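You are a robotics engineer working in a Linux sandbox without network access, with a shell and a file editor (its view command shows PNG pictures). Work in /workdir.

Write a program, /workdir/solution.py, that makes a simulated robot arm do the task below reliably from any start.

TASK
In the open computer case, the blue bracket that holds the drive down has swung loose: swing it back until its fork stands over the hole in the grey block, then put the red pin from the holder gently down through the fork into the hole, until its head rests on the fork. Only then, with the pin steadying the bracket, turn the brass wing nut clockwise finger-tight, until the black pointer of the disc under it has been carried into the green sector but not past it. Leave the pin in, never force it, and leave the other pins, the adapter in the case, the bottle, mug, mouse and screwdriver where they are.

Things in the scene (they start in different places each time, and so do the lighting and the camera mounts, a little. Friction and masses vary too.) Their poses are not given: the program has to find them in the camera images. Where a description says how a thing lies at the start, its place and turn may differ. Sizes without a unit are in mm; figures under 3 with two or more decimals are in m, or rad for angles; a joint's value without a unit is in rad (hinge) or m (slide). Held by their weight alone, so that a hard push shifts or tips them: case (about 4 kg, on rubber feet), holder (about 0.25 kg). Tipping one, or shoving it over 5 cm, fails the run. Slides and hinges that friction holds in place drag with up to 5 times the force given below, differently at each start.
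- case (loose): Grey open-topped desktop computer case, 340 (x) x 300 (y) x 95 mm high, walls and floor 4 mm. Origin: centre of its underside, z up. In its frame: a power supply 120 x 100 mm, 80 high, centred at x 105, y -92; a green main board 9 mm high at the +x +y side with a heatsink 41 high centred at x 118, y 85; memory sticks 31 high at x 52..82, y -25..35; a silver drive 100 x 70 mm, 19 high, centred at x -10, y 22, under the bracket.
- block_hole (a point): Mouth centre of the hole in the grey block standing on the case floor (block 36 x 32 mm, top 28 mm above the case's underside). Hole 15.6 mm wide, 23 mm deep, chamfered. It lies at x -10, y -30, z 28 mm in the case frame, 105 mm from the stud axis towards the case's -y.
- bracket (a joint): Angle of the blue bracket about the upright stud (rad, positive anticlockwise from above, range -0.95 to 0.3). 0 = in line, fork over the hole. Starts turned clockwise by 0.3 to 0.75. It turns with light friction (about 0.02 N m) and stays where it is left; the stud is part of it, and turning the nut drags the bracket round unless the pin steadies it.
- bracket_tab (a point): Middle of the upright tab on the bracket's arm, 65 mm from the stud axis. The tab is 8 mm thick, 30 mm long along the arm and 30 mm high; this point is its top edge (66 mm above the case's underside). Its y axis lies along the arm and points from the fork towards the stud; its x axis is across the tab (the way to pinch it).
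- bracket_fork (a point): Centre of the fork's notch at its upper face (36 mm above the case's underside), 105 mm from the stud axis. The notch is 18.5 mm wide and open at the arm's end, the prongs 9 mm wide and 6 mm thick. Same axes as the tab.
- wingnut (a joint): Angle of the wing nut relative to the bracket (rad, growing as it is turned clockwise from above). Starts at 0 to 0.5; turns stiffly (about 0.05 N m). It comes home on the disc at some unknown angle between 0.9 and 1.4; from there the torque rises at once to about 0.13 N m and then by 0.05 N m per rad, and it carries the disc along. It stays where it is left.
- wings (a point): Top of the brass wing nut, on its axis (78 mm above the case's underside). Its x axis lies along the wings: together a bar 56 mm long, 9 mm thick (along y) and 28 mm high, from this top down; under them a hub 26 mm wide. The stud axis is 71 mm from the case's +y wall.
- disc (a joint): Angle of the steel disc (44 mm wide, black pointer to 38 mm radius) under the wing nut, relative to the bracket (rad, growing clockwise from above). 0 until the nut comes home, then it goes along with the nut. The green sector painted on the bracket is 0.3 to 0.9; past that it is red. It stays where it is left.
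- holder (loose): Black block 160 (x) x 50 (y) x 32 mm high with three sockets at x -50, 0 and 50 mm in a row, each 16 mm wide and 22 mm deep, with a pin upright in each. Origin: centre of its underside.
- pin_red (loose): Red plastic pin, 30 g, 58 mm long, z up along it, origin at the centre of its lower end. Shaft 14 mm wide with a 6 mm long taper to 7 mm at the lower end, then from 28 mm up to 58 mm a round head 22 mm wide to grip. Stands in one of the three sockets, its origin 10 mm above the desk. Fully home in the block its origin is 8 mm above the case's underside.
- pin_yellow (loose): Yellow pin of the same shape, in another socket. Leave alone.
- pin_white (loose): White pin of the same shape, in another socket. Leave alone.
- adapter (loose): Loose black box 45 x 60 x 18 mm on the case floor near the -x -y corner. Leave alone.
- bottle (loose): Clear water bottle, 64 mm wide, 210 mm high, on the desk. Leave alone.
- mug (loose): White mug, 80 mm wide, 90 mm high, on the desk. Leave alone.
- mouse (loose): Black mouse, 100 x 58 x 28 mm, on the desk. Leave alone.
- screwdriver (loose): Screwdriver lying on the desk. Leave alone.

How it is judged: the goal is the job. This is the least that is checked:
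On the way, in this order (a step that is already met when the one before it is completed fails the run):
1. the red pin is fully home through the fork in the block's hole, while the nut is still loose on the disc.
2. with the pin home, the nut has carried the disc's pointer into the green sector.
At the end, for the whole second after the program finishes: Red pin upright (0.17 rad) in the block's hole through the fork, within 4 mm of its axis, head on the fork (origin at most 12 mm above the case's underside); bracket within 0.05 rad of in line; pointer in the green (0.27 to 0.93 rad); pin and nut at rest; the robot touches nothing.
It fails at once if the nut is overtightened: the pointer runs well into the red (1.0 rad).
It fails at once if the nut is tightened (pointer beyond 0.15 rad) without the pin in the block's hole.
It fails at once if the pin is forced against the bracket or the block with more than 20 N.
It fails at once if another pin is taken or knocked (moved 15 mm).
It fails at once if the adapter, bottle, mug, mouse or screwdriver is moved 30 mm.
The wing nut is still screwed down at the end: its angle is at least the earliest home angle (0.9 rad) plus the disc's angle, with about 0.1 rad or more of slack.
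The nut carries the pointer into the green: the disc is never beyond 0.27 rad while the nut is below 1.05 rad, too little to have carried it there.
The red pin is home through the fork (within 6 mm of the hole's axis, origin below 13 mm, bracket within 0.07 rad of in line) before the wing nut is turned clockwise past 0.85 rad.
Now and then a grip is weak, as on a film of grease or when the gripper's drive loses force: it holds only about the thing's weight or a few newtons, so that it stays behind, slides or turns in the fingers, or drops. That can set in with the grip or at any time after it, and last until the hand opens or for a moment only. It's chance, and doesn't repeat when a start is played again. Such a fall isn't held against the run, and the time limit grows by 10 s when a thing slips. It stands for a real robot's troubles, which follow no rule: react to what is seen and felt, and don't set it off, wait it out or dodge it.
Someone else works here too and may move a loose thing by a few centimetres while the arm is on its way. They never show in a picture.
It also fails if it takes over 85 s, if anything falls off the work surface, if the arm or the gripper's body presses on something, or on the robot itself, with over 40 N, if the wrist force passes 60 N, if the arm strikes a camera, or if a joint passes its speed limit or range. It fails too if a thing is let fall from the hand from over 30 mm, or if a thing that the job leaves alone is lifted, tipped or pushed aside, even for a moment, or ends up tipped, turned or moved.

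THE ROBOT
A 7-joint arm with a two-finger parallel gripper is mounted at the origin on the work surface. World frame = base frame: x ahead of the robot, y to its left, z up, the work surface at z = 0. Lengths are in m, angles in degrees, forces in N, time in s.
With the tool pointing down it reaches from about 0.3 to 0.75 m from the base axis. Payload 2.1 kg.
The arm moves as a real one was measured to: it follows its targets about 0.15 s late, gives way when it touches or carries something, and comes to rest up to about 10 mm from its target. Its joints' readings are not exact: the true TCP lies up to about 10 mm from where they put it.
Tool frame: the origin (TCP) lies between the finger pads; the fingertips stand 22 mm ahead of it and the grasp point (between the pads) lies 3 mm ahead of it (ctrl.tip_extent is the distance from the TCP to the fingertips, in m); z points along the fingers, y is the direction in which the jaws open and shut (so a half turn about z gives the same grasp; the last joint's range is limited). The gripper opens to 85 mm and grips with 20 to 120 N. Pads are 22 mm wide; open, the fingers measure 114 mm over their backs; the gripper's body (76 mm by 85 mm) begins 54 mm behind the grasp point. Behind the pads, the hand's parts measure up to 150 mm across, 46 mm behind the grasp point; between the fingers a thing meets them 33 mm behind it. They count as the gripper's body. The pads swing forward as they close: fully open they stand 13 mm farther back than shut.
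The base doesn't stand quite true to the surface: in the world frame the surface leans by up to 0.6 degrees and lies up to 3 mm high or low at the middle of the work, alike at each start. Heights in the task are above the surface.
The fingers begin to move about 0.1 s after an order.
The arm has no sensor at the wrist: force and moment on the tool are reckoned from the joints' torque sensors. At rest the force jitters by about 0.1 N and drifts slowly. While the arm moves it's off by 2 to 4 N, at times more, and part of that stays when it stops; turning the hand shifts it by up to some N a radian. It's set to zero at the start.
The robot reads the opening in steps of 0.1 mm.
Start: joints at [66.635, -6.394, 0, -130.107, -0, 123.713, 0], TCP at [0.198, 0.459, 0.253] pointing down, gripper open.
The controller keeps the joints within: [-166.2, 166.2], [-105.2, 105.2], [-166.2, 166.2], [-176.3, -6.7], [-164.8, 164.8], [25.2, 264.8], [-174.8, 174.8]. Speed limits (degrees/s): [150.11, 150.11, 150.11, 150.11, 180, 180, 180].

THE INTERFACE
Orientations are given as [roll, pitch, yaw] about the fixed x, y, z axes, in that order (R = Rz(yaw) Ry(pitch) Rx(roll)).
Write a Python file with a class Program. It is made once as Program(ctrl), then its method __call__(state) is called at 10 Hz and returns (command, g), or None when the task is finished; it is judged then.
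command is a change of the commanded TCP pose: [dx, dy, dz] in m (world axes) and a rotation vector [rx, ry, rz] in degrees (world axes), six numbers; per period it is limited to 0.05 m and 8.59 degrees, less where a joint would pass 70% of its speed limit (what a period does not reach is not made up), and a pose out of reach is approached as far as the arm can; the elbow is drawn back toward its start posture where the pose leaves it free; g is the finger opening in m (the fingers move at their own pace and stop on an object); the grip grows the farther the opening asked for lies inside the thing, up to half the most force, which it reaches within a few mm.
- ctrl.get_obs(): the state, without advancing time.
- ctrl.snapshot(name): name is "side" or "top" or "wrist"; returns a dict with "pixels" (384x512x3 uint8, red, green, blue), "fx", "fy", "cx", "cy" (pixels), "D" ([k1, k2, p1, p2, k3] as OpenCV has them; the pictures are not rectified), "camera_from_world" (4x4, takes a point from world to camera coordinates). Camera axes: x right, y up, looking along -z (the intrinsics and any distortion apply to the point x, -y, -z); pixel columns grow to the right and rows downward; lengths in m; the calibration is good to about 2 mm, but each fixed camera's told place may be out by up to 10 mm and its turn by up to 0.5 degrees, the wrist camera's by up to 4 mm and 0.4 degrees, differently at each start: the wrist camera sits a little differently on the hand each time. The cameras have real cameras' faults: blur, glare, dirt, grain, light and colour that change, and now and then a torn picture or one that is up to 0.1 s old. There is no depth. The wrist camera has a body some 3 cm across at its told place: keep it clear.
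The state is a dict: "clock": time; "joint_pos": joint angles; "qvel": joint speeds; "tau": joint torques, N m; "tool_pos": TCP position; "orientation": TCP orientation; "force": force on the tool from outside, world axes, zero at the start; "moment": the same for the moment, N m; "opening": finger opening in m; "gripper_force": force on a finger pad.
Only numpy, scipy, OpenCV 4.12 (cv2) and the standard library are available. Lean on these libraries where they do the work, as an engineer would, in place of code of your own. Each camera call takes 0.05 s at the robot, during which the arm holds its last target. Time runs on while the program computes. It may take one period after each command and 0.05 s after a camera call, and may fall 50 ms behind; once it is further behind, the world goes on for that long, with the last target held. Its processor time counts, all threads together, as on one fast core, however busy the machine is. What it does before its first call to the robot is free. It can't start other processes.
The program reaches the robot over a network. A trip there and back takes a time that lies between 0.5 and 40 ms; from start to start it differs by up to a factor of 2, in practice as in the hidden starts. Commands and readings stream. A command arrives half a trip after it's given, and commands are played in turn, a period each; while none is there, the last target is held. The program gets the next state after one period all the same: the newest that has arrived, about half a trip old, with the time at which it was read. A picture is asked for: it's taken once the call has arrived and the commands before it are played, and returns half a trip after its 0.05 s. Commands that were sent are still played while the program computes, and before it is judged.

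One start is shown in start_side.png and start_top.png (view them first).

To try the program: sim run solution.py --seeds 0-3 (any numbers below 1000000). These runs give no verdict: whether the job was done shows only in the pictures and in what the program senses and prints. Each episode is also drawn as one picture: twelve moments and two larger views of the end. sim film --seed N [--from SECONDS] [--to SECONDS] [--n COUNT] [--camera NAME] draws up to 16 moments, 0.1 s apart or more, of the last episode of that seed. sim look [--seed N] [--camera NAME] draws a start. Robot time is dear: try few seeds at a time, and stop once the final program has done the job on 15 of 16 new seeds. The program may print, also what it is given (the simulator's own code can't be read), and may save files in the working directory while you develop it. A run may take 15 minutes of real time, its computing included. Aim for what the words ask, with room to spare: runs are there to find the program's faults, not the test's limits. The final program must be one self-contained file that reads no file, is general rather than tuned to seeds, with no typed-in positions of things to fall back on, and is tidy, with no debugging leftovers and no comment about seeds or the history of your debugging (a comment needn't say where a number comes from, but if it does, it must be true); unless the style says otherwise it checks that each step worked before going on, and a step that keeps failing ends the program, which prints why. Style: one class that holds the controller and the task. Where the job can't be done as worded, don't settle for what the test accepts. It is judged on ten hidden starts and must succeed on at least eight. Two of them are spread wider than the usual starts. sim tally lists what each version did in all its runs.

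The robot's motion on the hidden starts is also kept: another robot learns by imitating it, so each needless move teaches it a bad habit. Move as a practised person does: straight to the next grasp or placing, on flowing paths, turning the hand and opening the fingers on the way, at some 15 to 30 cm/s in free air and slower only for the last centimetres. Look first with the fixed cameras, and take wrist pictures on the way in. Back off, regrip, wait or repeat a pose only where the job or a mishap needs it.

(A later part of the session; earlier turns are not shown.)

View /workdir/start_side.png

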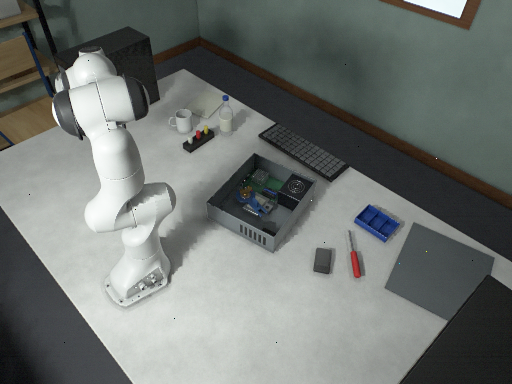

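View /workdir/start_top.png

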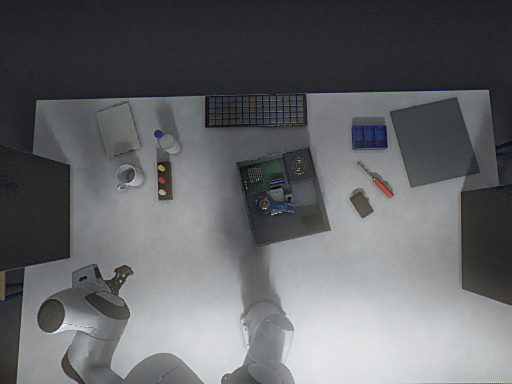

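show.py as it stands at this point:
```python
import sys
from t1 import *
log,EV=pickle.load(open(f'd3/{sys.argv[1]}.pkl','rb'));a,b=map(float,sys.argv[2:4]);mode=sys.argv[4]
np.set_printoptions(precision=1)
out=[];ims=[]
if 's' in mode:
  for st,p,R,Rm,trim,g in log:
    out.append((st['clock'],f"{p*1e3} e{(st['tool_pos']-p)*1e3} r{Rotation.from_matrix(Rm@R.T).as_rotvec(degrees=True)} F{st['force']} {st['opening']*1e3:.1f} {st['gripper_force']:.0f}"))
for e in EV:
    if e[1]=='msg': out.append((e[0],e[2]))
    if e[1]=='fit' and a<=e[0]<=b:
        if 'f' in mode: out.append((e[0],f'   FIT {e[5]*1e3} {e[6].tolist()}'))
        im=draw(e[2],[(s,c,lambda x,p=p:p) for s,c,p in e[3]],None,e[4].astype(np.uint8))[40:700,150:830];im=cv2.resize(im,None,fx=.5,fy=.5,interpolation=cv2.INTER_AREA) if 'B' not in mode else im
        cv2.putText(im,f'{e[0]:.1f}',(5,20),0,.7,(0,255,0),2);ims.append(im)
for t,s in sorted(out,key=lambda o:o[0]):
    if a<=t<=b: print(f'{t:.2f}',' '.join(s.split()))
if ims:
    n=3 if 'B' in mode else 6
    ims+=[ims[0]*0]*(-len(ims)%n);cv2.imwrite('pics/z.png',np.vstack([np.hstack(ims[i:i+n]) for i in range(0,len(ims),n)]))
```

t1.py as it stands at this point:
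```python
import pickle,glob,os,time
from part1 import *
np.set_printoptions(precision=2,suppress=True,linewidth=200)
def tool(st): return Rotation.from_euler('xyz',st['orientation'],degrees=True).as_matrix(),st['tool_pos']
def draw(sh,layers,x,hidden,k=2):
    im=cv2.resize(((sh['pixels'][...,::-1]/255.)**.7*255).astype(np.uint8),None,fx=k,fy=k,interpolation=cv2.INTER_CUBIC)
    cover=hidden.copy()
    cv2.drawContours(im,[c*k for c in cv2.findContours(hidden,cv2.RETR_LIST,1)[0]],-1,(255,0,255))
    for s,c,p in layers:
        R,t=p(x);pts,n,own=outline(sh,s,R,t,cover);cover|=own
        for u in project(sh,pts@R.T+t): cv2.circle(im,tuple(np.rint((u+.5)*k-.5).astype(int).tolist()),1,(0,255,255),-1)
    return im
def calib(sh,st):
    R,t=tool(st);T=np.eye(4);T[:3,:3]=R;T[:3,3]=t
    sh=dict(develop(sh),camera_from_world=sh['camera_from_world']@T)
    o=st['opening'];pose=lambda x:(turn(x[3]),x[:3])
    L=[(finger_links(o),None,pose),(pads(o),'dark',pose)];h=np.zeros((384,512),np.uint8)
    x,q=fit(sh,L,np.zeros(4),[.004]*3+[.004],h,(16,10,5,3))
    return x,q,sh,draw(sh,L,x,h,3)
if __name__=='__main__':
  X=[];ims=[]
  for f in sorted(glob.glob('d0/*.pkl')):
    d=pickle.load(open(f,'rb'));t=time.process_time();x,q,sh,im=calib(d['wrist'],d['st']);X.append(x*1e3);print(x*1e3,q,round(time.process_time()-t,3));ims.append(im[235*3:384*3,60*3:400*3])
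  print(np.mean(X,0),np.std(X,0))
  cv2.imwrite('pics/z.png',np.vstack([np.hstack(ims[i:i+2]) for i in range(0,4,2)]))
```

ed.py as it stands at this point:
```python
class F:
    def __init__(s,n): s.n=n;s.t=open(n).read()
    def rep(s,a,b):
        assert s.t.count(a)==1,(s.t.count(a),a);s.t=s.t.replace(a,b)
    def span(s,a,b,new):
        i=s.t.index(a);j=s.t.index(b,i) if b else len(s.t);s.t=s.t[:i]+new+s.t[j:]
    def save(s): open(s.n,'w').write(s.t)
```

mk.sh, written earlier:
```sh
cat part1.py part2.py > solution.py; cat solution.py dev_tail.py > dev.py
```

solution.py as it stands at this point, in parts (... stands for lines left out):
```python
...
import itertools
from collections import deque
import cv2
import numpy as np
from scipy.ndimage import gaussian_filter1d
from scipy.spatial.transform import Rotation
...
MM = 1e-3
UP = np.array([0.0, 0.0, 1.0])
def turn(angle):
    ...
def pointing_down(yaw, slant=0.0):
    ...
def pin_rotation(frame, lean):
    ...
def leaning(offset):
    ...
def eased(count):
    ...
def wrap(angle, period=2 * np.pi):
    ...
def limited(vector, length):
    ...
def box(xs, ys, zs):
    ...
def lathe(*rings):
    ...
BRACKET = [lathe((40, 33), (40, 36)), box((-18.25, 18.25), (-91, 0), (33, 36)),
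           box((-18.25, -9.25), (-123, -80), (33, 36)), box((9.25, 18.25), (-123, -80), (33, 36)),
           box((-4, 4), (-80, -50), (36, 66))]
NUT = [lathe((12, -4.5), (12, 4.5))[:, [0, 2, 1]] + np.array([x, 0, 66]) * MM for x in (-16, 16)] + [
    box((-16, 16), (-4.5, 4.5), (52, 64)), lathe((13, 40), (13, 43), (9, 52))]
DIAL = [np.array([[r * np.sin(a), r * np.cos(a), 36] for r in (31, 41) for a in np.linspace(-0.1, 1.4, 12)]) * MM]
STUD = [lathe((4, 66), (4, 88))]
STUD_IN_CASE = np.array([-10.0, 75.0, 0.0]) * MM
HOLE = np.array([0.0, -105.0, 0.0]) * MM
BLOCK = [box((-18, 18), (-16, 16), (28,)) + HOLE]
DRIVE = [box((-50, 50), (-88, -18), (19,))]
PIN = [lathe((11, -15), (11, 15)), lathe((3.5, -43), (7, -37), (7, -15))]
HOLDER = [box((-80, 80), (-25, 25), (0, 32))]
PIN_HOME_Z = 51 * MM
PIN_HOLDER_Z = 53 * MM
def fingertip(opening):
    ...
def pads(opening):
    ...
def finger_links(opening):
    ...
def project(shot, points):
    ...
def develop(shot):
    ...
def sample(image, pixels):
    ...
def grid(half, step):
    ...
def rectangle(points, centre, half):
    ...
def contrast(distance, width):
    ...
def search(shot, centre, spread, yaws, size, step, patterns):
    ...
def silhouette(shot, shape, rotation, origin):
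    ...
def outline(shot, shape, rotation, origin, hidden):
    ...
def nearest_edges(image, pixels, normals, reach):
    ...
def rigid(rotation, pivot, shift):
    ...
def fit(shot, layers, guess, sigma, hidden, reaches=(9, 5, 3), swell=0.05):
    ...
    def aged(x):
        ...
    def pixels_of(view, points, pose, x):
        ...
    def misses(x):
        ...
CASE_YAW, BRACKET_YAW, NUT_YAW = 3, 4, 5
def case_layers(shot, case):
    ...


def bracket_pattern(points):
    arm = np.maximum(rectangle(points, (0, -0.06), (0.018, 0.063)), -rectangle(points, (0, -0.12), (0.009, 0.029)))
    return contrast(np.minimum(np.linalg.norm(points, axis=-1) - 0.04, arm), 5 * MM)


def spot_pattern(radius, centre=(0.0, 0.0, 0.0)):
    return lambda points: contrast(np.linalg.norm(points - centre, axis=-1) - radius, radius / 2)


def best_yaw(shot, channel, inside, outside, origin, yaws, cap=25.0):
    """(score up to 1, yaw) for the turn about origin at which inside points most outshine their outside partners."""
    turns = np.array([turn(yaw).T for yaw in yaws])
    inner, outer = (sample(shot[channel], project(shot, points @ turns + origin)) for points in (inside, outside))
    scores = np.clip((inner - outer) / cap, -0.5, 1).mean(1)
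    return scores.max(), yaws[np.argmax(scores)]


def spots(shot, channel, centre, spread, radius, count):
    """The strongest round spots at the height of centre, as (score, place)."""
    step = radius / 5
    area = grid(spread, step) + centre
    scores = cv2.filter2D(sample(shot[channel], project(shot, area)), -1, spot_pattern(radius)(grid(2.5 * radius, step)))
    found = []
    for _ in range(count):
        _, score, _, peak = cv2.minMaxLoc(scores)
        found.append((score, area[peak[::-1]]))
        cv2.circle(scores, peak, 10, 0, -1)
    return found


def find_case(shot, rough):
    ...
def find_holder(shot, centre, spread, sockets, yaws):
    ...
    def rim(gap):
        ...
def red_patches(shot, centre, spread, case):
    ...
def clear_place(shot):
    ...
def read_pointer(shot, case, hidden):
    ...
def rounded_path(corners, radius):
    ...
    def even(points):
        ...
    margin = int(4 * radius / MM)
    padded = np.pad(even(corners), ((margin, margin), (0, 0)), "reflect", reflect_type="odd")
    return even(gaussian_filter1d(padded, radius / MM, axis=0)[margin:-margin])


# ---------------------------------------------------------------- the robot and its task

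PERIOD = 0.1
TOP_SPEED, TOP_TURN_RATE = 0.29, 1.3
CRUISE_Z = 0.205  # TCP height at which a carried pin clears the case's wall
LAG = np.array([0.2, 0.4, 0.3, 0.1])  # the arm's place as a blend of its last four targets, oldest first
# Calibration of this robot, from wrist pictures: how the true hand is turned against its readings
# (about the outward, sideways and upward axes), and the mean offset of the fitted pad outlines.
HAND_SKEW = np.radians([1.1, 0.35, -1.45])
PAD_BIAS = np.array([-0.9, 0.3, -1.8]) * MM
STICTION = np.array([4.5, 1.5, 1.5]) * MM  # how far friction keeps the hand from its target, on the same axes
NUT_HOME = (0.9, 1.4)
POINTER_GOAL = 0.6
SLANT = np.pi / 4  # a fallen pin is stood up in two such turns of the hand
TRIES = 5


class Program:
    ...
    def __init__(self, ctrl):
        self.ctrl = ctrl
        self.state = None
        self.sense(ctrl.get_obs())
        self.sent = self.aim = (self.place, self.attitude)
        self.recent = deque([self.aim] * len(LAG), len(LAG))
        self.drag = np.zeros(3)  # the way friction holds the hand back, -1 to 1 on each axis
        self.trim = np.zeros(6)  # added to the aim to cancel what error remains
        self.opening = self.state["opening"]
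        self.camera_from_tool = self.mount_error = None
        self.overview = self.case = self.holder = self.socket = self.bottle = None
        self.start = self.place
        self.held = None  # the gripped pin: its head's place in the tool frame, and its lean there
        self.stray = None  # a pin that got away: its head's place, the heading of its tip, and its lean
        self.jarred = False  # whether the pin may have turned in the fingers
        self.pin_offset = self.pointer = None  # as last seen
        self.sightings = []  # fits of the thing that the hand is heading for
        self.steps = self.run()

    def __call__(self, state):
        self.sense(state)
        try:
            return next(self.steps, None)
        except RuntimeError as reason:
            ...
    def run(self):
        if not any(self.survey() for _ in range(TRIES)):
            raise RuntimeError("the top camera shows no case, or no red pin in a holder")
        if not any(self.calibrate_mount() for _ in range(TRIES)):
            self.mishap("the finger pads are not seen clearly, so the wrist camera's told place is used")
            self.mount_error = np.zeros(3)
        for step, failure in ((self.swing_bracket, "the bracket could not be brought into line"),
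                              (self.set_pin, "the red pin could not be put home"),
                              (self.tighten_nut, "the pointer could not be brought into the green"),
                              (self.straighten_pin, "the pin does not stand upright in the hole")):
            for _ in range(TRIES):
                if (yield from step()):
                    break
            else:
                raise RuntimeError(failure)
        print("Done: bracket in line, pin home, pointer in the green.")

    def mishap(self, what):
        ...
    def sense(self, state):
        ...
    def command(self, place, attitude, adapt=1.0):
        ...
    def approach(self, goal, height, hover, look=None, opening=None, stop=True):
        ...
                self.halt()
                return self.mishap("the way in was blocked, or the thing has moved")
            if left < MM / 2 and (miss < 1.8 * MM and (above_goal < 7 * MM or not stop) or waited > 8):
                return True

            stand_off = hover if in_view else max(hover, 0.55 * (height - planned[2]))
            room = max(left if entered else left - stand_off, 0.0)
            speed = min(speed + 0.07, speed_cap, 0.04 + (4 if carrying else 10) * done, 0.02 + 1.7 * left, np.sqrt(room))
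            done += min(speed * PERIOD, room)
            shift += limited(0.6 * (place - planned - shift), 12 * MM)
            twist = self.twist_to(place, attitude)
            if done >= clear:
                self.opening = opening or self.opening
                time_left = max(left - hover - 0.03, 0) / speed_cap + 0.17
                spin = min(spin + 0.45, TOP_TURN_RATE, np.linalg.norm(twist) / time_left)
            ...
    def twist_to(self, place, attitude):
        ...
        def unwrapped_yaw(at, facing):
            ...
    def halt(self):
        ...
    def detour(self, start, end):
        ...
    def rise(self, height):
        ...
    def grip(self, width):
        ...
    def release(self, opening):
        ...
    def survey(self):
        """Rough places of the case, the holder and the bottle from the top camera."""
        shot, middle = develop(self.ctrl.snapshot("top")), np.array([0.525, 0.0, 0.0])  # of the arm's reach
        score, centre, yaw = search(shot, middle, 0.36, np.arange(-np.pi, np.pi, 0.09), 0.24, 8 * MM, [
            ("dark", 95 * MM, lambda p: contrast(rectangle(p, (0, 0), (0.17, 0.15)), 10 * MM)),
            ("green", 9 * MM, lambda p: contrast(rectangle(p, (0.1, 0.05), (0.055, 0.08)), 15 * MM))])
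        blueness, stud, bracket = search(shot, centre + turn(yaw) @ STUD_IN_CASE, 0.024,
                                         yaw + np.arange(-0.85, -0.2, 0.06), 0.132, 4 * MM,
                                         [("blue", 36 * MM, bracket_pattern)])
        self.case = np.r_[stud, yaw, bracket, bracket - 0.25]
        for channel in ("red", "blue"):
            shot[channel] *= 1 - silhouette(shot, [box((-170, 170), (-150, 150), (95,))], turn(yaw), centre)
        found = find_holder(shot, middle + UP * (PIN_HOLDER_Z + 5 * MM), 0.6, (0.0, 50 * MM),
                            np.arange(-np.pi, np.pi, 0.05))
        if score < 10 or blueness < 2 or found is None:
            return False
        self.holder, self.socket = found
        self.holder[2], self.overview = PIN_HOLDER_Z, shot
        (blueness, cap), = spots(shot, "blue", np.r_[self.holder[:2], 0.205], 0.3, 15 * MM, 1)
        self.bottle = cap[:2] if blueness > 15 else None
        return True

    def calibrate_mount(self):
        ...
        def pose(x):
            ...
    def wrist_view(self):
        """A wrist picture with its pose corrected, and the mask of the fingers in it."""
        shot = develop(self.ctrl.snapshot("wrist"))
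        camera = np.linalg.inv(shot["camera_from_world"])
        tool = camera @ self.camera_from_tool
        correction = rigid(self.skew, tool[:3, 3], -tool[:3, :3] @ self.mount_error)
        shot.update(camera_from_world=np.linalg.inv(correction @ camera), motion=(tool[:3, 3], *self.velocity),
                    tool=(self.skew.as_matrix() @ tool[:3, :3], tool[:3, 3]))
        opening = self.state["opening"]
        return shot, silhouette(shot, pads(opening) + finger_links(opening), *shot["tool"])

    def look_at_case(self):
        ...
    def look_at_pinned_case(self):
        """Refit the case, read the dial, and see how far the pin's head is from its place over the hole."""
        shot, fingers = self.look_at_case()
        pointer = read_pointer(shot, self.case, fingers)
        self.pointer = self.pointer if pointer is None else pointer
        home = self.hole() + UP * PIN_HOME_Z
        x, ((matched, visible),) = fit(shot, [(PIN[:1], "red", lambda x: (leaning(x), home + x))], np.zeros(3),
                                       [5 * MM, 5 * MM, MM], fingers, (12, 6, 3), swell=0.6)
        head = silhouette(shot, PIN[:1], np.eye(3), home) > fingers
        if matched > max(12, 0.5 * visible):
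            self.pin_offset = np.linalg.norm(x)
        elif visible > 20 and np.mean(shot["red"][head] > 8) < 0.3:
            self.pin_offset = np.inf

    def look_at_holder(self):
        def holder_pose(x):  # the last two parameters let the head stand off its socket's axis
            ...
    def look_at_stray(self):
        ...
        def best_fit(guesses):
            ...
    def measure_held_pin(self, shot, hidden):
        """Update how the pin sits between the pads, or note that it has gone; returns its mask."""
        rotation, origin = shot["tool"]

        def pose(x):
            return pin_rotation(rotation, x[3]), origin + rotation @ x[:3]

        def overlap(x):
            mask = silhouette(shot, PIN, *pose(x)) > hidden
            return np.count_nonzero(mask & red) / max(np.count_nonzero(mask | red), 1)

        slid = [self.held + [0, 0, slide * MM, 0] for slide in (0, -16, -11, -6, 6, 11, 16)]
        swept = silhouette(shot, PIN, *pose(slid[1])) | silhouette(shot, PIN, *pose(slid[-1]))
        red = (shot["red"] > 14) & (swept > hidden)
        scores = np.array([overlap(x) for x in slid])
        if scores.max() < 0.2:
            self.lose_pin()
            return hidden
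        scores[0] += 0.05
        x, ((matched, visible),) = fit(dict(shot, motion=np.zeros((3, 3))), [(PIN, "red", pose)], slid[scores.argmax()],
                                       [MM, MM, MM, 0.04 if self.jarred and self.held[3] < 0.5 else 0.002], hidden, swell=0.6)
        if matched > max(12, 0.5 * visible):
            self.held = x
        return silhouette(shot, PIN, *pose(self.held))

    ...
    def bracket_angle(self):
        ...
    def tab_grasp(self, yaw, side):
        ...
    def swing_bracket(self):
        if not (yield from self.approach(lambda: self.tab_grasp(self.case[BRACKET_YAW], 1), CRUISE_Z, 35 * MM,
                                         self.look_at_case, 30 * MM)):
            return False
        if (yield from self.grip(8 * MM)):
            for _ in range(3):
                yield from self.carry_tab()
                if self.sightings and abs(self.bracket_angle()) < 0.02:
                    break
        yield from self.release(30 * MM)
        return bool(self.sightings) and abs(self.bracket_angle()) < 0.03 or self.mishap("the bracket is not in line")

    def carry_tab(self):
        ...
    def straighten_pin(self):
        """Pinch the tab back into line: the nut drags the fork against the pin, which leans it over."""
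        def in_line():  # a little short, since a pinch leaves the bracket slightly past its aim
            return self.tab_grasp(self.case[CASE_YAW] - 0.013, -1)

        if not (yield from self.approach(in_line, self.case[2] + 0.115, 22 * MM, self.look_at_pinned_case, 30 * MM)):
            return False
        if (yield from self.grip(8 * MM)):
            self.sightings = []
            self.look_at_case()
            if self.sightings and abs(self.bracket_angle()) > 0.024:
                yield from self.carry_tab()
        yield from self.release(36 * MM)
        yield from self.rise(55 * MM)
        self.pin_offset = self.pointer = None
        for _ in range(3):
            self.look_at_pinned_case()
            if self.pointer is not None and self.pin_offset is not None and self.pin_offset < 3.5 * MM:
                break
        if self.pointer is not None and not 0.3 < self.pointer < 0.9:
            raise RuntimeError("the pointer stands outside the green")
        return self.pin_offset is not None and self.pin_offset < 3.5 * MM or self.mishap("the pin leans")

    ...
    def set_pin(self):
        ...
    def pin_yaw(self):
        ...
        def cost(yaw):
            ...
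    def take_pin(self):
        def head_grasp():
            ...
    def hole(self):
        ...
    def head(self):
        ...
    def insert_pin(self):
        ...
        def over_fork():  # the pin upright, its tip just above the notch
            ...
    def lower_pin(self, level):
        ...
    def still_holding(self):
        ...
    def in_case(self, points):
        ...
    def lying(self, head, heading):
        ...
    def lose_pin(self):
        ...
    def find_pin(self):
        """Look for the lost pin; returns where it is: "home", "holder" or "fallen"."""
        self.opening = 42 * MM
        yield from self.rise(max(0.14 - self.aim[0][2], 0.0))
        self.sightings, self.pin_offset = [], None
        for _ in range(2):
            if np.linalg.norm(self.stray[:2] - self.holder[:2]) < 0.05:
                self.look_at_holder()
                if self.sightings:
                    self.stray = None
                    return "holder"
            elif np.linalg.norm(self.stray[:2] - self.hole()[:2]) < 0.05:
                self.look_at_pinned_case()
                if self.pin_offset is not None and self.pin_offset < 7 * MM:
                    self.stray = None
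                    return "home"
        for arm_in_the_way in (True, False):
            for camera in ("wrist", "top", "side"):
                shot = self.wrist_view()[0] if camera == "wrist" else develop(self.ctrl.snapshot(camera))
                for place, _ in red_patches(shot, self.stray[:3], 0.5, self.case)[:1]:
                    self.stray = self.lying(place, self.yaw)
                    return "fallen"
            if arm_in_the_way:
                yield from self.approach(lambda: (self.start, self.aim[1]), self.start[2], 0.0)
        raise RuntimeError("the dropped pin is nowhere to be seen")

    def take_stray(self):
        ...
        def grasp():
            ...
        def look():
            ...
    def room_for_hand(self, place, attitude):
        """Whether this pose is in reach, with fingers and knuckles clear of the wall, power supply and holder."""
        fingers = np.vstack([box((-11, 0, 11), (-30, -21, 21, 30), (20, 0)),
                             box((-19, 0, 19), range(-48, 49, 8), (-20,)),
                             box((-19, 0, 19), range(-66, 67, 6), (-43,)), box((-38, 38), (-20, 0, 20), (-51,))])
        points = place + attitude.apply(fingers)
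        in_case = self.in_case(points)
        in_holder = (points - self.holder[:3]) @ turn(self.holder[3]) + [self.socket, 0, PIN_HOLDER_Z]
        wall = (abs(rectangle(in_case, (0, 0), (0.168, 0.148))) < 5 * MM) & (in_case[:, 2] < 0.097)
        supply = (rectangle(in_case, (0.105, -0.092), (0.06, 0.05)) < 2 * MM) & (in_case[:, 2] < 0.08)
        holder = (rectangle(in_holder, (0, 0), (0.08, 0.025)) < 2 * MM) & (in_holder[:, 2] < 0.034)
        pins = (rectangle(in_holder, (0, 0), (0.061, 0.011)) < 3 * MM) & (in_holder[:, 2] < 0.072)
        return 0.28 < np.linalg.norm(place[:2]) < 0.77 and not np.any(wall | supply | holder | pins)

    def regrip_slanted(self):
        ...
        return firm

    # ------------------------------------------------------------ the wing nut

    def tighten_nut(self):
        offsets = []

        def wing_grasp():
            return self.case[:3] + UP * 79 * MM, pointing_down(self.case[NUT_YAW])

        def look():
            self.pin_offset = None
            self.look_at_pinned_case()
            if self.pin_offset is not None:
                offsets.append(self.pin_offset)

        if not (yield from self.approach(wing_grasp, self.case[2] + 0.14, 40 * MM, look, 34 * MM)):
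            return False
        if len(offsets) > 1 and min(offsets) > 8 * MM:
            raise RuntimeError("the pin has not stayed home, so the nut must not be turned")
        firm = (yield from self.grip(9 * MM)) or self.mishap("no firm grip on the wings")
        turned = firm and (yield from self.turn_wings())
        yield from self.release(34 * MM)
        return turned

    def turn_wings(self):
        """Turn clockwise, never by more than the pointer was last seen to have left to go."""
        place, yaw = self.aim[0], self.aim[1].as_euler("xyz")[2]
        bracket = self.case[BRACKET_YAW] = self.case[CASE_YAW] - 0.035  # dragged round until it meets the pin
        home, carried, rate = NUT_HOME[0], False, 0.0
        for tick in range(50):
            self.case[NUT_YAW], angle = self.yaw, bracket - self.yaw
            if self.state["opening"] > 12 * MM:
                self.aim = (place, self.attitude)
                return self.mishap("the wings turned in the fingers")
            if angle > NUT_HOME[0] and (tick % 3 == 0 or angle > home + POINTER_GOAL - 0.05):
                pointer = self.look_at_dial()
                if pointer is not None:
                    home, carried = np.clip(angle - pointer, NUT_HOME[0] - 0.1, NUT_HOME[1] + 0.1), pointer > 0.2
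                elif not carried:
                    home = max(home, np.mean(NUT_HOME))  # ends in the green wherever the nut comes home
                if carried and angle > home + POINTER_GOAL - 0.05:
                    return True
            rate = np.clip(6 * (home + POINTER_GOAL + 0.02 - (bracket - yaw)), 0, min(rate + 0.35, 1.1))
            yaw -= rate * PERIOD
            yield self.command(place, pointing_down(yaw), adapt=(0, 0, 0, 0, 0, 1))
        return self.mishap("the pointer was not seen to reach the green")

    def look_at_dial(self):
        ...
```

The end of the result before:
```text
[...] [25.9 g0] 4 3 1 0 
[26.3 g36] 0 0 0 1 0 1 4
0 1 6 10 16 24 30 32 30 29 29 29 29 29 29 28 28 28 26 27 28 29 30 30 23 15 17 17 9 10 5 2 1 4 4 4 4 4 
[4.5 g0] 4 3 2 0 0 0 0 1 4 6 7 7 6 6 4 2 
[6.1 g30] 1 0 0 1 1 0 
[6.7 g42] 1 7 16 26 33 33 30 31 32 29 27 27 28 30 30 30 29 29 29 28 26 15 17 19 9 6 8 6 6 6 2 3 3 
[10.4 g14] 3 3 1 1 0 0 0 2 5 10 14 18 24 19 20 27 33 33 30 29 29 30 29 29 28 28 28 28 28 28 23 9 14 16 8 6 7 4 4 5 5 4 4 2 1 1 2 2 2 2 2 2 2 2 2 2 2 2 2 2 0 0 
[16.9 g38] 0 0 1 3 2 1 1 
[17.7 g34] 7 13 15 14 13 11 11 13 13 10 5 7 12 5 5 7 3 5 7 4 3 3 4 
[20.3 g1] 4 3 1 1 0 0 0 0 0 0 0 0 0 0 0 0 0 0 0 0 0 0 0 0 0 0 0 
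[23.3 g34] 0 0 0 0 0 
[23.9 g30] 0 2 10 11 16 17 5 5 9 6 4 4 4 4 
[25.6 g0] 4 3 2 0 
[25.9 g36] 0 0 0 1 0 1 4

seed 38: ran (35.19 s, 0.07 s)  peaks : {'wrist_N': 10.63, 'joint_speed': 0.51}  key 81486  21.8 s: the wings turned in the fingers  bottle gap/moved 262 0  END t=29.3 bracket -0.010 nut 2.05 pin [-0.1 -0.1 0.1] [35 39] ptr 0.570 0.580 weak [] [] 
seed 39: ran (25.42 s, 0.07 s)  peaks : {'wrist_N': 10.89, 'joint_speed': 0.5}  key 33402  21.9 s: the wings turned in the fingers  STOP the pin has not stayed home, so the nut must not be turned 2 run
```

```bash
cd /workdir; python3 show.py 33402 17.5 26 f | grep FIT; python3 show.py 33402 22 24 x;  cat > t11.py <<'E'
from t1 import *
for f in sorted(glob.glob('d3/*.pkl'),key=os.path.getmtime)[-11:]:
    log,EV=pickle.load(open(f,'rb'))
    print(*[f"{np.linalg.norm(e[5])*1e3:.1f}({e[6][0][0]}/{e[6][0][1]})" for e in EV if e[1]=='fit' and len(e[3])==1 and len(e[3][0][0])==1])
E
python3 t11.py
```

View /workdir/pics/z.png

```text
17.88 FIT [491.9 27.4 2.1 170.8 195.7 -69.7] [[18, 28], [84, 117], [0, 0], [1, 16], [34, 44]]
17.88 FIT [-0.1 -0.4 0. ] [[27, 46]]
18.27 FIT [491.2 27.5 2. 176.6 188.4 -49.6] [[22, 63], [103, 127], [0, 0], [0, 15], [29, 40]]
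18.27 FIT [-0.3 -0.7 -0. ] [[41, 50]]
18.64 FIT [ 490.6 27.2 1.3 196.2 168.3 -175.9] [[71, 80], [114, 129], [1, 7], [0, 0], [26, 34]]
18.64 FIT [-1.8 -1.4 -0. ] [[40, 55]]
19.02 FIT [ 491. 26.2 2.2 185.3 187.7 -164.2] [[66, 71], [82, 92], [0, 2], [0, 0], [21, 28]]
19.02 FIT [ 1. -2.7 0.1] [[26, 28]]
21.21 FIT [ 490.7 26.4 2.2 185.3 149.8 -757.7] [[34, 36], [31, 31]]
21.59 FIT [ 490.5 26.6 2.3 185.3 150.4 -1121.4] [[31, 35], [27, 29]]
22.37 FIT [ 490.2 26.3 1.5 187. 150.9 -1268.1] [[73, 98], [39, 65], [0, 0], [5, 6], [2, 2]]
22.37 FIT [ 490.2 26.4 1.6 198.1 156.9 -1265.9] [[70, 98], [39, 67], [0, 0], [5, 6], [3, 3]]
22.37 FIT [0. 0. 0.] [[0, 6]]
22.75 FIT [ 490.2 26.1 1.9 191.4 147.5 -1260.9] [[68, 74], [97, 126], [0, 1], [3, 19], [8, 9]]
22.75 FIT [-3.5 -2.4 0.1] [[7, 35]]
23.13 FIT [ 490.5 26.3 1.8 198.7 146.2 -1249.9] [[63, 68], [101, 134], [0, 0], [6, 17], [8, 9]]
23.13 FIT [-5. -5. 0.1] [[7, 34]]
23.52 FIT [ 490.7 25.8 0.5 202.5 139.7 -1258.8] [[57, 70], [93, 141], [0, 0], [2, 19], [7, 9]]
23.52 FIT [-7.1 -2.9 0. ] [[5, 31]]
22.37 pointer 1.3877787807814457e-16
22.75 pointer 0.020000000000000157
23.13 pointer 0.010000000000000148
23.52 pointer 1.3877787807814457e-16
0.2(41/47) 0.6(38/50) 1.0(41/54) 2.8(18/22) 0.0(0/0) 2.4(8/29) 4.6(35/47) 1.9(36/50)
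0.9(33/47) 1.4(30/50) 6.0(31/55) 1.7(43/56) 0.6(33/47) 0.0(0/0) 0.1(2/4) 3.3(19/38) 2.0(34/50)
0.7(44/47) 0.1(35/51) 0.9(43/56) 1.4(25/29) 0.0(0/0) 0.0(0/0) 4.7(31/42) 2.0(36/49)
0.9(38/46) 4.4(29/48) 5.7(23/54) 1.2(47/59) 0.9(46/60) 0.0(0/0) 3.2(9/24) 4.5(35/55) 2.2(39/49)
1.0(38/47) 0.3(45/50) 0.8(44/60) 0.9(46/59) 0.0(0/0) 0.8(6/21) 4.1(34/46) 1.5(37/49)
1.5(42/48) 1.3(42/50) 1.4(45/53) 1.1(31/42) 0.0(0/0) 0.0(0/0) 3.0(23/34) 1.0(35/49)
1.0(30/46) 0.5(40/49) 0.4(41/53) 1.8(15/17) 4.1(2/7) 1.8(8/32) 3.3(46/54) 1.2(39/49)
0.8(37/46) 0.6(35/50) 1.6(44/59) 0.6(51/61) 0.0(0/0) 0.4(3/16) 3.7(31/42) 1.7(34/49)
1.3(46/47) 0.6(43/50) 0.9(52/61) 2.0(61/66) 0.0(0/3) 3.1(8/30) 4.8(31/42) 1.0(34/49)
0.4(27/46) 0.8(41/50) 2.3(40/55) 2.9(26/28) 0.0(0/6) 4.2(7/35) 7.1(7/34) 7.7(5/31)
0.7(35/47) 1.4(39/50) 1.6(42/57) 1.8(33/45) 1.5(27/45) 0.0(0/0) 3.3(11/29) 3.1(5/20) 0.0(0/0) 0.0(0/0) 4.8(36/56) 1.3(37/50)
```

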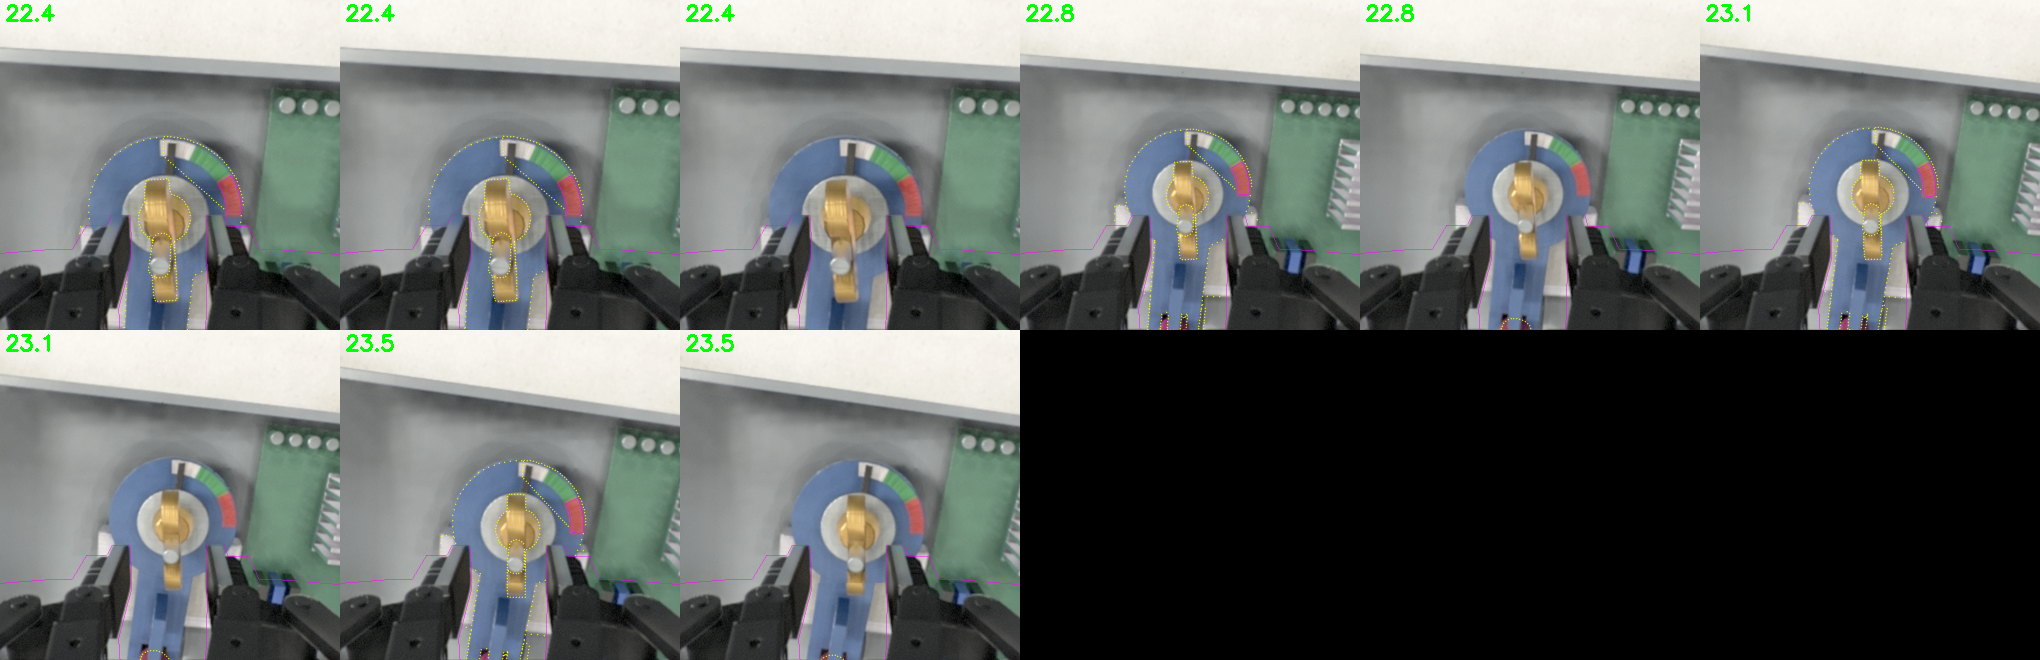

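```bash
cd /workdir; python3 - <<'E'
from ed import F
f=F('part2.py')
f.rep("""        return shot, silhouette(shot, pads(opening) + finger_links(opening), *shot["tool"])
""","""        hand = silhouette(shot, pads(opening) + finger_links(opening), *shot["tool"])
        hand[PALM_ROW:] = 1
        return shot, hand
""")
f.rep("the mask of the fingers in it","the mask of the hand in it")
f.rep("NUT_HOME = (0.9, 1.4)","PALM_ROW = 345  # the palm fills the wrist picture from about this row down\nNUT_HOME = (0.9, 1.4)")
f.rep("""        offsets = []

        def wing_grasp""","        def wing_grasp")
f.rep("offsets.append(self.pin_offset)","self.pin_checks.append(self.pin_offset < 8 * MM)")
f.rep("len(offsets) > 1 and min(offsets) > 8 * MM","len(self.pin_checks) > 1 and not any(self.pin_checks)")
f.rep("        self.sightings = []  # fits of the","        self.pin_checks = []  # whether the released pin was home, in each picture that showed its place\n        self.sightings = []  # places seen for the")
f.rep("elif visible > 20 and","elif visible > 35 and")
f.rep("""        print("Done: bracket in line, pin home, pointer in the green.")""","""        print(f"Done: bracket at {self.bracket_angle():.3f} rad, pin's head {self.pin_offset / MM:.1f} mm "
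              f"from the hole's axis, pointer at {self.pointer:.2f} rad.")""")
f.rep("""        self.pin_offset = self.pointer = None
        for _ in range(3):
            self.look_at_pinned_case()
            if self.pointer is not None and self.pin_offset is not None and self.pin_offset < 3.5 * MM:
                break
        if self.pointer is not None and not 0.3 < self.pointer < 0.9:
            raise RuntimeError("the pointer stands outside the green")
        return self.pin_offset is not None and self.pin_offset < 3.5 * MM or self.mishap("the pin leans")
""","""        self.pin_offset = None
        for _ in range(3):
            self.look_at_pinned_case()
            green = abs(self.pointer - POINTER_GOAL) < 0.3
            if green and self.pin_offset is not None and self.pin_offset < 3.2 * MM:
                return True
        if not green:
            raise RuntimeError("the pointer stands outside the green")
        return self.mishap("the pin leans")
""")
f.rep("""                if carried and angle > home + POINTER_GOAL - 0.05:
""","""                if carried and angle > home + POINTER_GOAL - 0.05:
                    self.pointer = angle - home
""")
f.rep("""        if (yield from self.grip(8 * MM)):
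            for _ in range(3):""","""        if (yield from self.grip(8 * MM)):
            for _ in range(3):""")
f.rep("""        return bool(self.sightings) and abs(self.bracket_angle()) < 0.03 or self.mishap("the bracket is not in line")
""","""        if self.sightings and abs(self.bracket_angle()) < 0.03:
            return True
        return self.mishap("the bracket is not seen to be in line")
""")
f.rep("""        shot, middle = develop(self.ctrl.snapshot("top")), np.array([0.525, 0.0, 0.0])  # of the arm's reach
""","""        shot = develop(self.ctrl.snapshot("top"))
        middle = np.array([np.mean(REACH), 0.0, 0.0])
""")
f.rep("0.28 < np.linalg.norm(place[:2]) < 0.77","REACH[0] < np.linalg.norm(place[:2]) < REACH[1]")
f.rep("PERIOD = 0.1\n","PERIOD = 0.1\nREACH = (0.28, 0.77)\n")
f.rep("STICTION = np.array([4.5, 1.5, 1.5]) * MM  # how far friction keeps the hand from its target, on the same axes","STICTION = np.array([4.5, 1.5, 1.5]) * MM  # how far friction holds the hand back: outward, sideways, upward")
f.rep("""            speed = min(speed + 0.07, speed_cap, 0.04 + (4 if carrying else 10) * done, 0.02 + 1.7 * left, np.sqrt(room))
""","""            leaving = 0.04 + (4 if carrying else 10) * done  # a pin is drawn from its socket gently
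            speed = min(speed + 0.07, speed_cap, leaving, 0.02 + 1.7 * left, np.sqrt(room))
""")
f.save()
E
sh mk.sh; python3 -m pyflakes solution.py 2>&1 | head; awk 'length>120{print FILENAME":"NR": "length}' solution.py; wc -l solution.py; sed -n '/^PERIOD/,/def survey/p' solution.py
```

```text
solution.py:301: 121
solution.py:750: 126
1059 solution.py
PERIOD = 0.1
REACH = (0.28, 0.77)
TOP_SPEED, TOP_TURN_RATE = 0.29, 1.3
CRUISE_Z = 0.205  # TCP height at which a carried pin clears the case's wall
LAG = np.array([0.2, 0.4, 0.3, 0.1])  # the arm's place as a blend of its last four targets, oldest first
# Calibration of this robot, from wrist pictures: how the true hand is turned against its readings
# (about the outward, sideways and upward axes), and the mean offset of the fitted pad outlines.
HAND_SKEW = np.radians([1.1, 0.35, -1.45])
PAD_BIAS = np.array([-0.9, 0.3, -1.8]) * MM
STICTION = np.array([4.5, 1.5, 1.5]) * MM  # how far friction holds the hand back: outward, sideways, upward
PALM_ROW = 345  # the palm fills the wrist picture from about this row down
NUT_HOME = (0.9, 1.4)
POINTER_GOAL = 0.6
SLANT = np.pi / 4  # a fallen pin is stood up in two such turns of the hand
TRIES = 5


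class Program:
    """Each step of the task is a generator that yields one command per period."""

    def __init__(self, ctrl):
        self.ctrl = ctrl
        self.state = None
        self.sense(ctrl.get_obs())
        self.sent = self.aim = (self.place, self.attitude)
        self.recent = deque([self.aim] * len(LAG), len(LAG))
        self.drag = np.zeros(3)  # the way friction holds the hand back, -1 to 1 on each axis
        self.trim = np.zeros(6)  # added to the aim to cancel what error remains
        self.opening = self.state["opening"]
        self.camera_from_tool = self.mount_error = None
        self.overview = self.case = self.holder = self.socket = self.bottle = None
        self.start = self.place
        self.held = None  # the gripped pin: its head's place in the tool frame, and its lean there
        self.stray = None  # a pin that got away: its head's place, the heading of its tip, and its lean
        self.jarred = False  # whether the pin may have turned in the fingers
        self.pin_offset = self.pointer = None  # as last seen
        self.pin_checks = []  # whether the released pin was home, in each picture that showed its place
        self.sightings = []  # places seen for the thing that the hand is heading for
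        self.steps = self.run()

    def __call__(self, state):
        self.sense(state)
        try:
            return next(self.steps, None)
        except RuntimeError as reason:
            print(f"Stopped: {reason}")
            return None

    def run(self):
        if not any(self.survey() for _ in range(TRIES)):
            raise RuntimeError("the top camera shows no case, or no red pin in a holder")
        if not any(self.calibrate_mount() for _ in range(TRIES)):
            self.mishap("the finger pads are not seen clearly, so the wrist camera's told place is used")
            self.mount_error = np.zeros(3)
        for step, failure in ((self.swing_bracket, "the bracket could not be brought into line"),
                              (self.set_pin, "the red pin could not be put home"),
                              (self.tighten_nut, "the pointer could not be brought into the green"),
                              (self.straighten_pin, "the pin does not stand upright in the hole")):
            for _ in range(TRIES):
                if (yield from step()):
                    break
            else:
                raise RuntimeError(failure)
        print(f"Done: bracket at {self.bracket_angle():.3f} rad, pin's head {self.pin_offset / MM:.1f} mm "
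              f"from the hole's axis, pointer at {self.pointer:.2f} rad.")

    def mishap(self, what):
        """Report a setback; returns False, as the outcome of the step that met it."""
        print(f"{self.state['clock']:.1f} s: {what}")
        return False

    # ------------------------------------------------------------ motion

    def sense(self, state):
        place = np.array(state["tool_pos"])
        self.arm_axes = turn(np.arctan2(place[1], place[0]))
        self.skew = Rotation.from_rotvec(self.arm_axes @ HAND_SKEW)
        attitude = self.skew * Rotation.from_euler("xyz", state["orientation"], degrees=True)
        self.velocity = np.zeros((2, 3))
        if self.state is not None:
            elapsed = max(state["clock"] - self.state["clock"], PERIOD)
            self.velocity = np.array([place - self.place, (attitude * self.attitude.inv()).as_rotvec()]) / elapsed
        self.state, self.place, self.attitude, self.yaw = state, place, attitude, attitude.as_euler("xyz")[2]

    def command(self, place, attitude, adapt=1.0):
        """The command for this aim. Tracking error is trimmed away on the axes that adapt marks."""
        errors = np.array([np.r_[p - self.place, (a * self.attitude.inv()).as_rotvec()] for p, a in self.recent])
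        pace = (errors[-1] - errors[0]).reshape(2, 3) / (3 * PERIOD) / [[0.03, 0.03, 0.08], [0.15] * 3]
        error = adapt * (LAG @ errors) / np.repeat(1 + (pace ** 2).sum(1), 3)  # trusted only at a slow pace
        outward, sideways, upward = step = (place - self.aim[0]) @ self.arm_axes
        bound = np.repeat([10 * MM, 0.07], 3)
        self.trim[:3] *= np.exp(-np.hypot(outward, sideways) / 0.05)
        self.trim = np.clip(self.trim + 0.2 * error, -bound, bound)
        # The shoulder turns the same way to reach out as to reach down.
        self.drag = np.clip(self.drag + (step - [upward, 0, 0]) / (3 * MM), -1, 1)
        lead = self.arm_axes @ (STICTION * self.drag - [0.16 * upward, 0, 0]) + 0.35 * error[:3]
        self.aim = (place, attitude)
        self.recent.append(self.aim)
        shift = limited(place + lead + self.trim[:3] - self.sent[0], 0.04)
        twist = limited((Rotation.from_rotvec(self.trim[3:]) * attitude * self.sent[1].inv()).as_rotvec(), 0.147)
        self.sent = (self.sent[0] + shift, Rotation.from_rotvec(twist) * self.sent[1])
        return np.r_[shift, np.degrees(twist)], self.opening

    def approach(self, goal, height, hover, look=None, opening=None, stop=True):
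        """Rise to height, cross over and come down on goal(), which look() refines on the way in.

        The last stretch, of length hover, is entered only once two pictures agree and the hand
        is lined up. Returns whether the hand arrived.
        """
        start, (planned, planned_attitude) = self.aim[0], goal()
        if np.linalg.norm((planned - start)[:2]) < 30 * MM:
            height = min(height, planned[2] + hover + 25 * MM)
        above = [np.r_[start[:2], max(start[2], height)], np.r_[planned[:2], height]]
        path = rounded_path([start, above[0], *self.detour(*above), above[1], planned],
                            np.clip((height - planned[2]) / 3.5, 5 * MM, 35 * MM))
        length = (len(path) - 1) * MM
        clear = min(np.clip(height - start[2], 0, max(0.105 - start[2], 25 * MM)), length / 3)  # rise before turning
        swing = np.linalg.norm(self.twist_to(planned, planned_attitude))
        speed_cap = np.clip((length - clear - hover) * TOP_TURN_RATE / (swing + 0.1), 0.1, TOP_SPEED)
        self.sightings = []
        done = speed = spin = 0.0
        shift, resting_force = np.zeros(3), deque(maxlen=6)
        since_look, waited, entered, in_view = 2, 0, False, not look
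        carrying = unchecked = self.held is not None
        while waited < 30:
            left, since_look = length - done, since_look + 1
            near = np.linalg.norm((self.place - planned - shift)[:2]) < 0.07
            if look and near and done >= clear and left > 12 * MM and since_look >= 3:
                count = len(self.sightings)
                look()
                since_look, in_view = 0, len(self.sightings) > count
            elif unchecked and done > 0.07:
                self.measure_held_pin(*self.wrist_view())
                unchecked = False
            if carrying and not self.still_holding():
                return False

            place, attitude = goal()
            miss, above_goal = np.linalg.norm((self.place - place)[:2]), self.place[2] - place[2]
            agreed = len(self.sightings) > 1 and np.linalg.norm(self.sightings[-1] - self.sightings[-2]) < 5 * MM
            if left > hover - MM:
                lined_up = miss < 6 * MM and (attitude * self.attitude.inv()).magnitude() < 0.2
                entered = lined_up and (not look or agreed and in_view)
            if left > hover - MM or not resting_force:
                resting_force.append(self.state["force"][2])
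            elif self.state["force"][2] - np.median(resting_force) > 8 or miss > 10 * MM:
                self.halt()
                return self.mishap("the way in was blocked, or the thing has moved")
            if left < MM / 2 and (miss < 1.8 * MM and (above_goal < 7 * MM or not stop) or waited > 8):
                return True

            stand_off = hover if in_view else max(hover, 0.55 * (height - planned[2]))
            room = max(left if entered else left - stand_off, 0.0)
            leaving = 0.04 + (4 if carrying else 10) * done  # a pin is drawn from its socket gently
            speed = min(speed + 0.07, speed_cap, leaving, 0.02 + 1.7 * left, np.sqrt(room))
            done += min(speed * PERIOD, room)
            shift += limited(0.6 * (place - planned - shift), 12 * MM)
            twist = self.twist_to(place, attitude)
            if done >= clear:
                self.opening = opening or self.opening
                time_left = max(left - hover - 0.03, 0) / speed_cap + 0.17
                spin = min(spin + 0.45, TOP_TURN_RATE, np.linalg.norm(twist) / time_left)
            waited = waited + (spin < 1) if room < MM / 2 else 0
            yield self.command(path[round(done / MM)] + shift,
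                               Rotation.from_rotvec(limited(twist, spin * PERIOD)) * self.aim[1])
        return self.mishap("no steady view of the goal from above")

    def twist_to(self, place, attitude):
        """Rotation vector from the aim to a goal, the way round that the last joint's range allows."""
        def unwrapped_yaw(at, facing):
            bearing = np.arctan2(at[1], at[0])
            return bearing + wrap(facing.as_euler("xyz")[2] - bearing)

        about_z = unwrapped_yaw(place, attitude) - unwrapped_yaw(*self.aim)
        return UP * about_z if abs(about_z) > 2.5 else (attitude * self.aim[1].inv()).as_rotvec()

    def halt(self):
        """Aim where the hand is, so that it stops pressing on."""
        self.aim = (self.place, self.aim[1])
        self.recent.extend([self.aim] * len(LAG))

    def detour(self, start, end):
        """A waypoint that leads round the bottle, where the straight line passes close to it."""
        if self.bottle is None:
            return []
        line, to_bottle = (end - start)[:2], self.bottle - start[:2]
        share = to_bottle @ line / max(line @ line, 1e-9)
        away = share * line - to_bottle
        if not 0 < share < 1 or np.linalg.norm(away) > 0.14:
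            return []
        return [np.r_[self.bottle + 0.15 * away / np.linalg.norm(away), end[2]]]

    def rise(self, height):
        start, attitude = self.aim
        for share in np.r_[eased(int(3 + height / 0.025)), 1, 1]:
            yield self.command(start + UP * height * share, attitude)

    def grip(self, width):
        """Close on a thing; returns whether the fingers bear on it at its width."""
        self.opening = max(width - 8 * MM, 0.0)
        for tick in range(12):
            before = self.state["opening"]
            yield self.command(*self.aim, adapt=tick < 2)
            if tick > 1 and abs(self.state["opening"] - before) < 0.5 * MM:
                break
        return abs(self.state["opening"] - width + MM) < 3 * MM and self.state["gripper_force"] > 2

    def release(self, opening):
        self.opening, self.held = opening, None
        self.trim[:2] *= 0.5  # take the sideways load off the thing
        for _ in range(8):
            if self.state["opening"] > opening - 8 * MM:
                break
            yield self.command(*self.aim, adapt=0)

    # ------------------------------------------------------------ looking

    def survey(self):
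```

```bash
cd /workdir; sed -n '301p;750p' solution.py; python3 - <<'E'
from ed import F
f=F('part1.py')
f.rep("""    scores = cv2.filter2D(sample(shot[channel], project(shot, area)), -1, spot_pattern(radius)(grid(2.5 * radius, step)))
""","""    kernel = contrast(np.linalg.norm(grid(2.5 * radius, step), axis=-1) - radius, radius / 2)
    scores = cv2.filter2D(sample(shot[channel], project(shot, area)), -1, kernel)
""")
f.span("def spot_pattern","def best_yaw","")
f.save()
f=F('part2.py')
f.rep("self.survey() for _ in range(TRIES)",'self.survey(camera) for camera in ("top", "top", "side", "side")')
f.rep("the top camera shows no case","the fixed cameras show no case")
f.rep("def survey(self):","def survey(self, camera):");f.rep("bottle from the top camera","bottle from a fixed camera");f.rep('develop(self.ctrl.snapshot("top"))','develop(self.ctrl.snapshot(camera))')
f.rep("""        x, ((matched, visible),) = fit(dict(shot, motion=np.zeros((3, 3))), [""","""        still = dict(shot, motion=np.zeros((3, 3)))  # the pin moves with the camera
        x, ((matched, visible),) = fit(still, [""")
f.rep("""[MM, MM, MM, 0.04 if self.jarred and self.held[3] < 0.5 else 0.002], hidden""","[MM, MM, MM, lean_sigma], hidden")
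f.rep("        scores[0] += 0.05\n","        scores[0] += 0.05  # most likely it has not slid\n        lean_sigma = 0.04 if self.jarred and self.held[3] < 0.5 else 0.002\n")
f.save()
E
sh mk.sh; cat > t12.py <<'E'
import pickle,glob,numpy as np,solution as S
bad={'top':0,'side':0};no={'top':0,'side':0};fp=0
for f in sorted(glob.glob('d0/*.pkl')):
    d=pickle.load(open(f,'rb'))
    class C:
        get_obs=lambda s:d['st']; snapshot=lambda s,n:d[n]
    p=S.Program(C());assert p.survey('top') and p.calibrate_mount();c,h=p.case,p.holder
    if not(.15<h[1]<.5): bad['top']+=1
    if not p.survey('side'): no['side']+=1
    elif np.linalg.norm((p.case-c)[:2])>.04 or abs(p.case[4]-c[4])>.4 or np.linalg.norm((p.holder-h)[:2])>.04: bad['side']+=1;print((p.case-c).round(2),(p.holder-h).round(2))
    sh=S.develop(d['top']);sh['red'][:,:225]=0;sh['red']*=1-S.silhouette(sh,[S.box((-160,180),(-225,75),(95,))],S.turn(c[3]),c[:3])
    fp+=S.find_holder(sh,np.array([.525,0,.058]),.6,(0,.05),np.arange(-np.pi,np.pi,.05)) is not None
print(bad,no,'screwdriver taken for holder when pin is blanked:',fp)
E
python3 t12.py
```

```text
    scores = cv2.filter2D(sample(shot[channel], project(shot, area)), -1, spot_pattern(radius)(grid(2.5 * radius, step)))
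                                       [MM, MM, MM, 0.04 if self.jarred and self.held[3] < 0.5 else 0.002], hidden, swell=0.6)
[0.   0.01 0.   0.   0.06 0.06] [ 0.04 -0.82  0.   -3.1 ]
[ 0.03 -0.1   0.   -1.53 -1.41 -1.41] [-0.02 -0.02  0.   -0.15]
[-0.02  0.    0.    0.    0.    0.  ] [-0.04 -0.02  0.   -0.1 ]
[0. 0. 0. 0. 0. 0.] [ 0.11 -0.8   0.    0.1 ]
[-0.03 -0.02  0.    0.09  0.03  0.03] [-0.04 -0.04  0.    0.1 ]
[-0.02  0.    0.    0.    0.    0.  ] [-0.04 -0.01  0.   -0.15]
[ 0.06 -0.11  0.    1.62  1.74  1.74] [-0.04 -0.02  0.   -0.15]
[-0.02 -0.01  0.    0.    0.    0.  ] [-0.03 -0.02  0.   -0.05]
[ 0.   -0.02  0.    0.    0.    0.  ] [-0.01 -0.04  0.    0.  ]
[-0.03 -0.01  0.    0.    0.    0.  ] [-0.04 -0.03  0.   -0.05]
[ 0.   -0.02  0.    0.    0.    0.  ] [-0.01 -0.05  0.   -0.05]
{'top': 0, 'side': 11} {'top': 0, 'side': 0} screwdriver taken for holder when pin is blanked: 31
```

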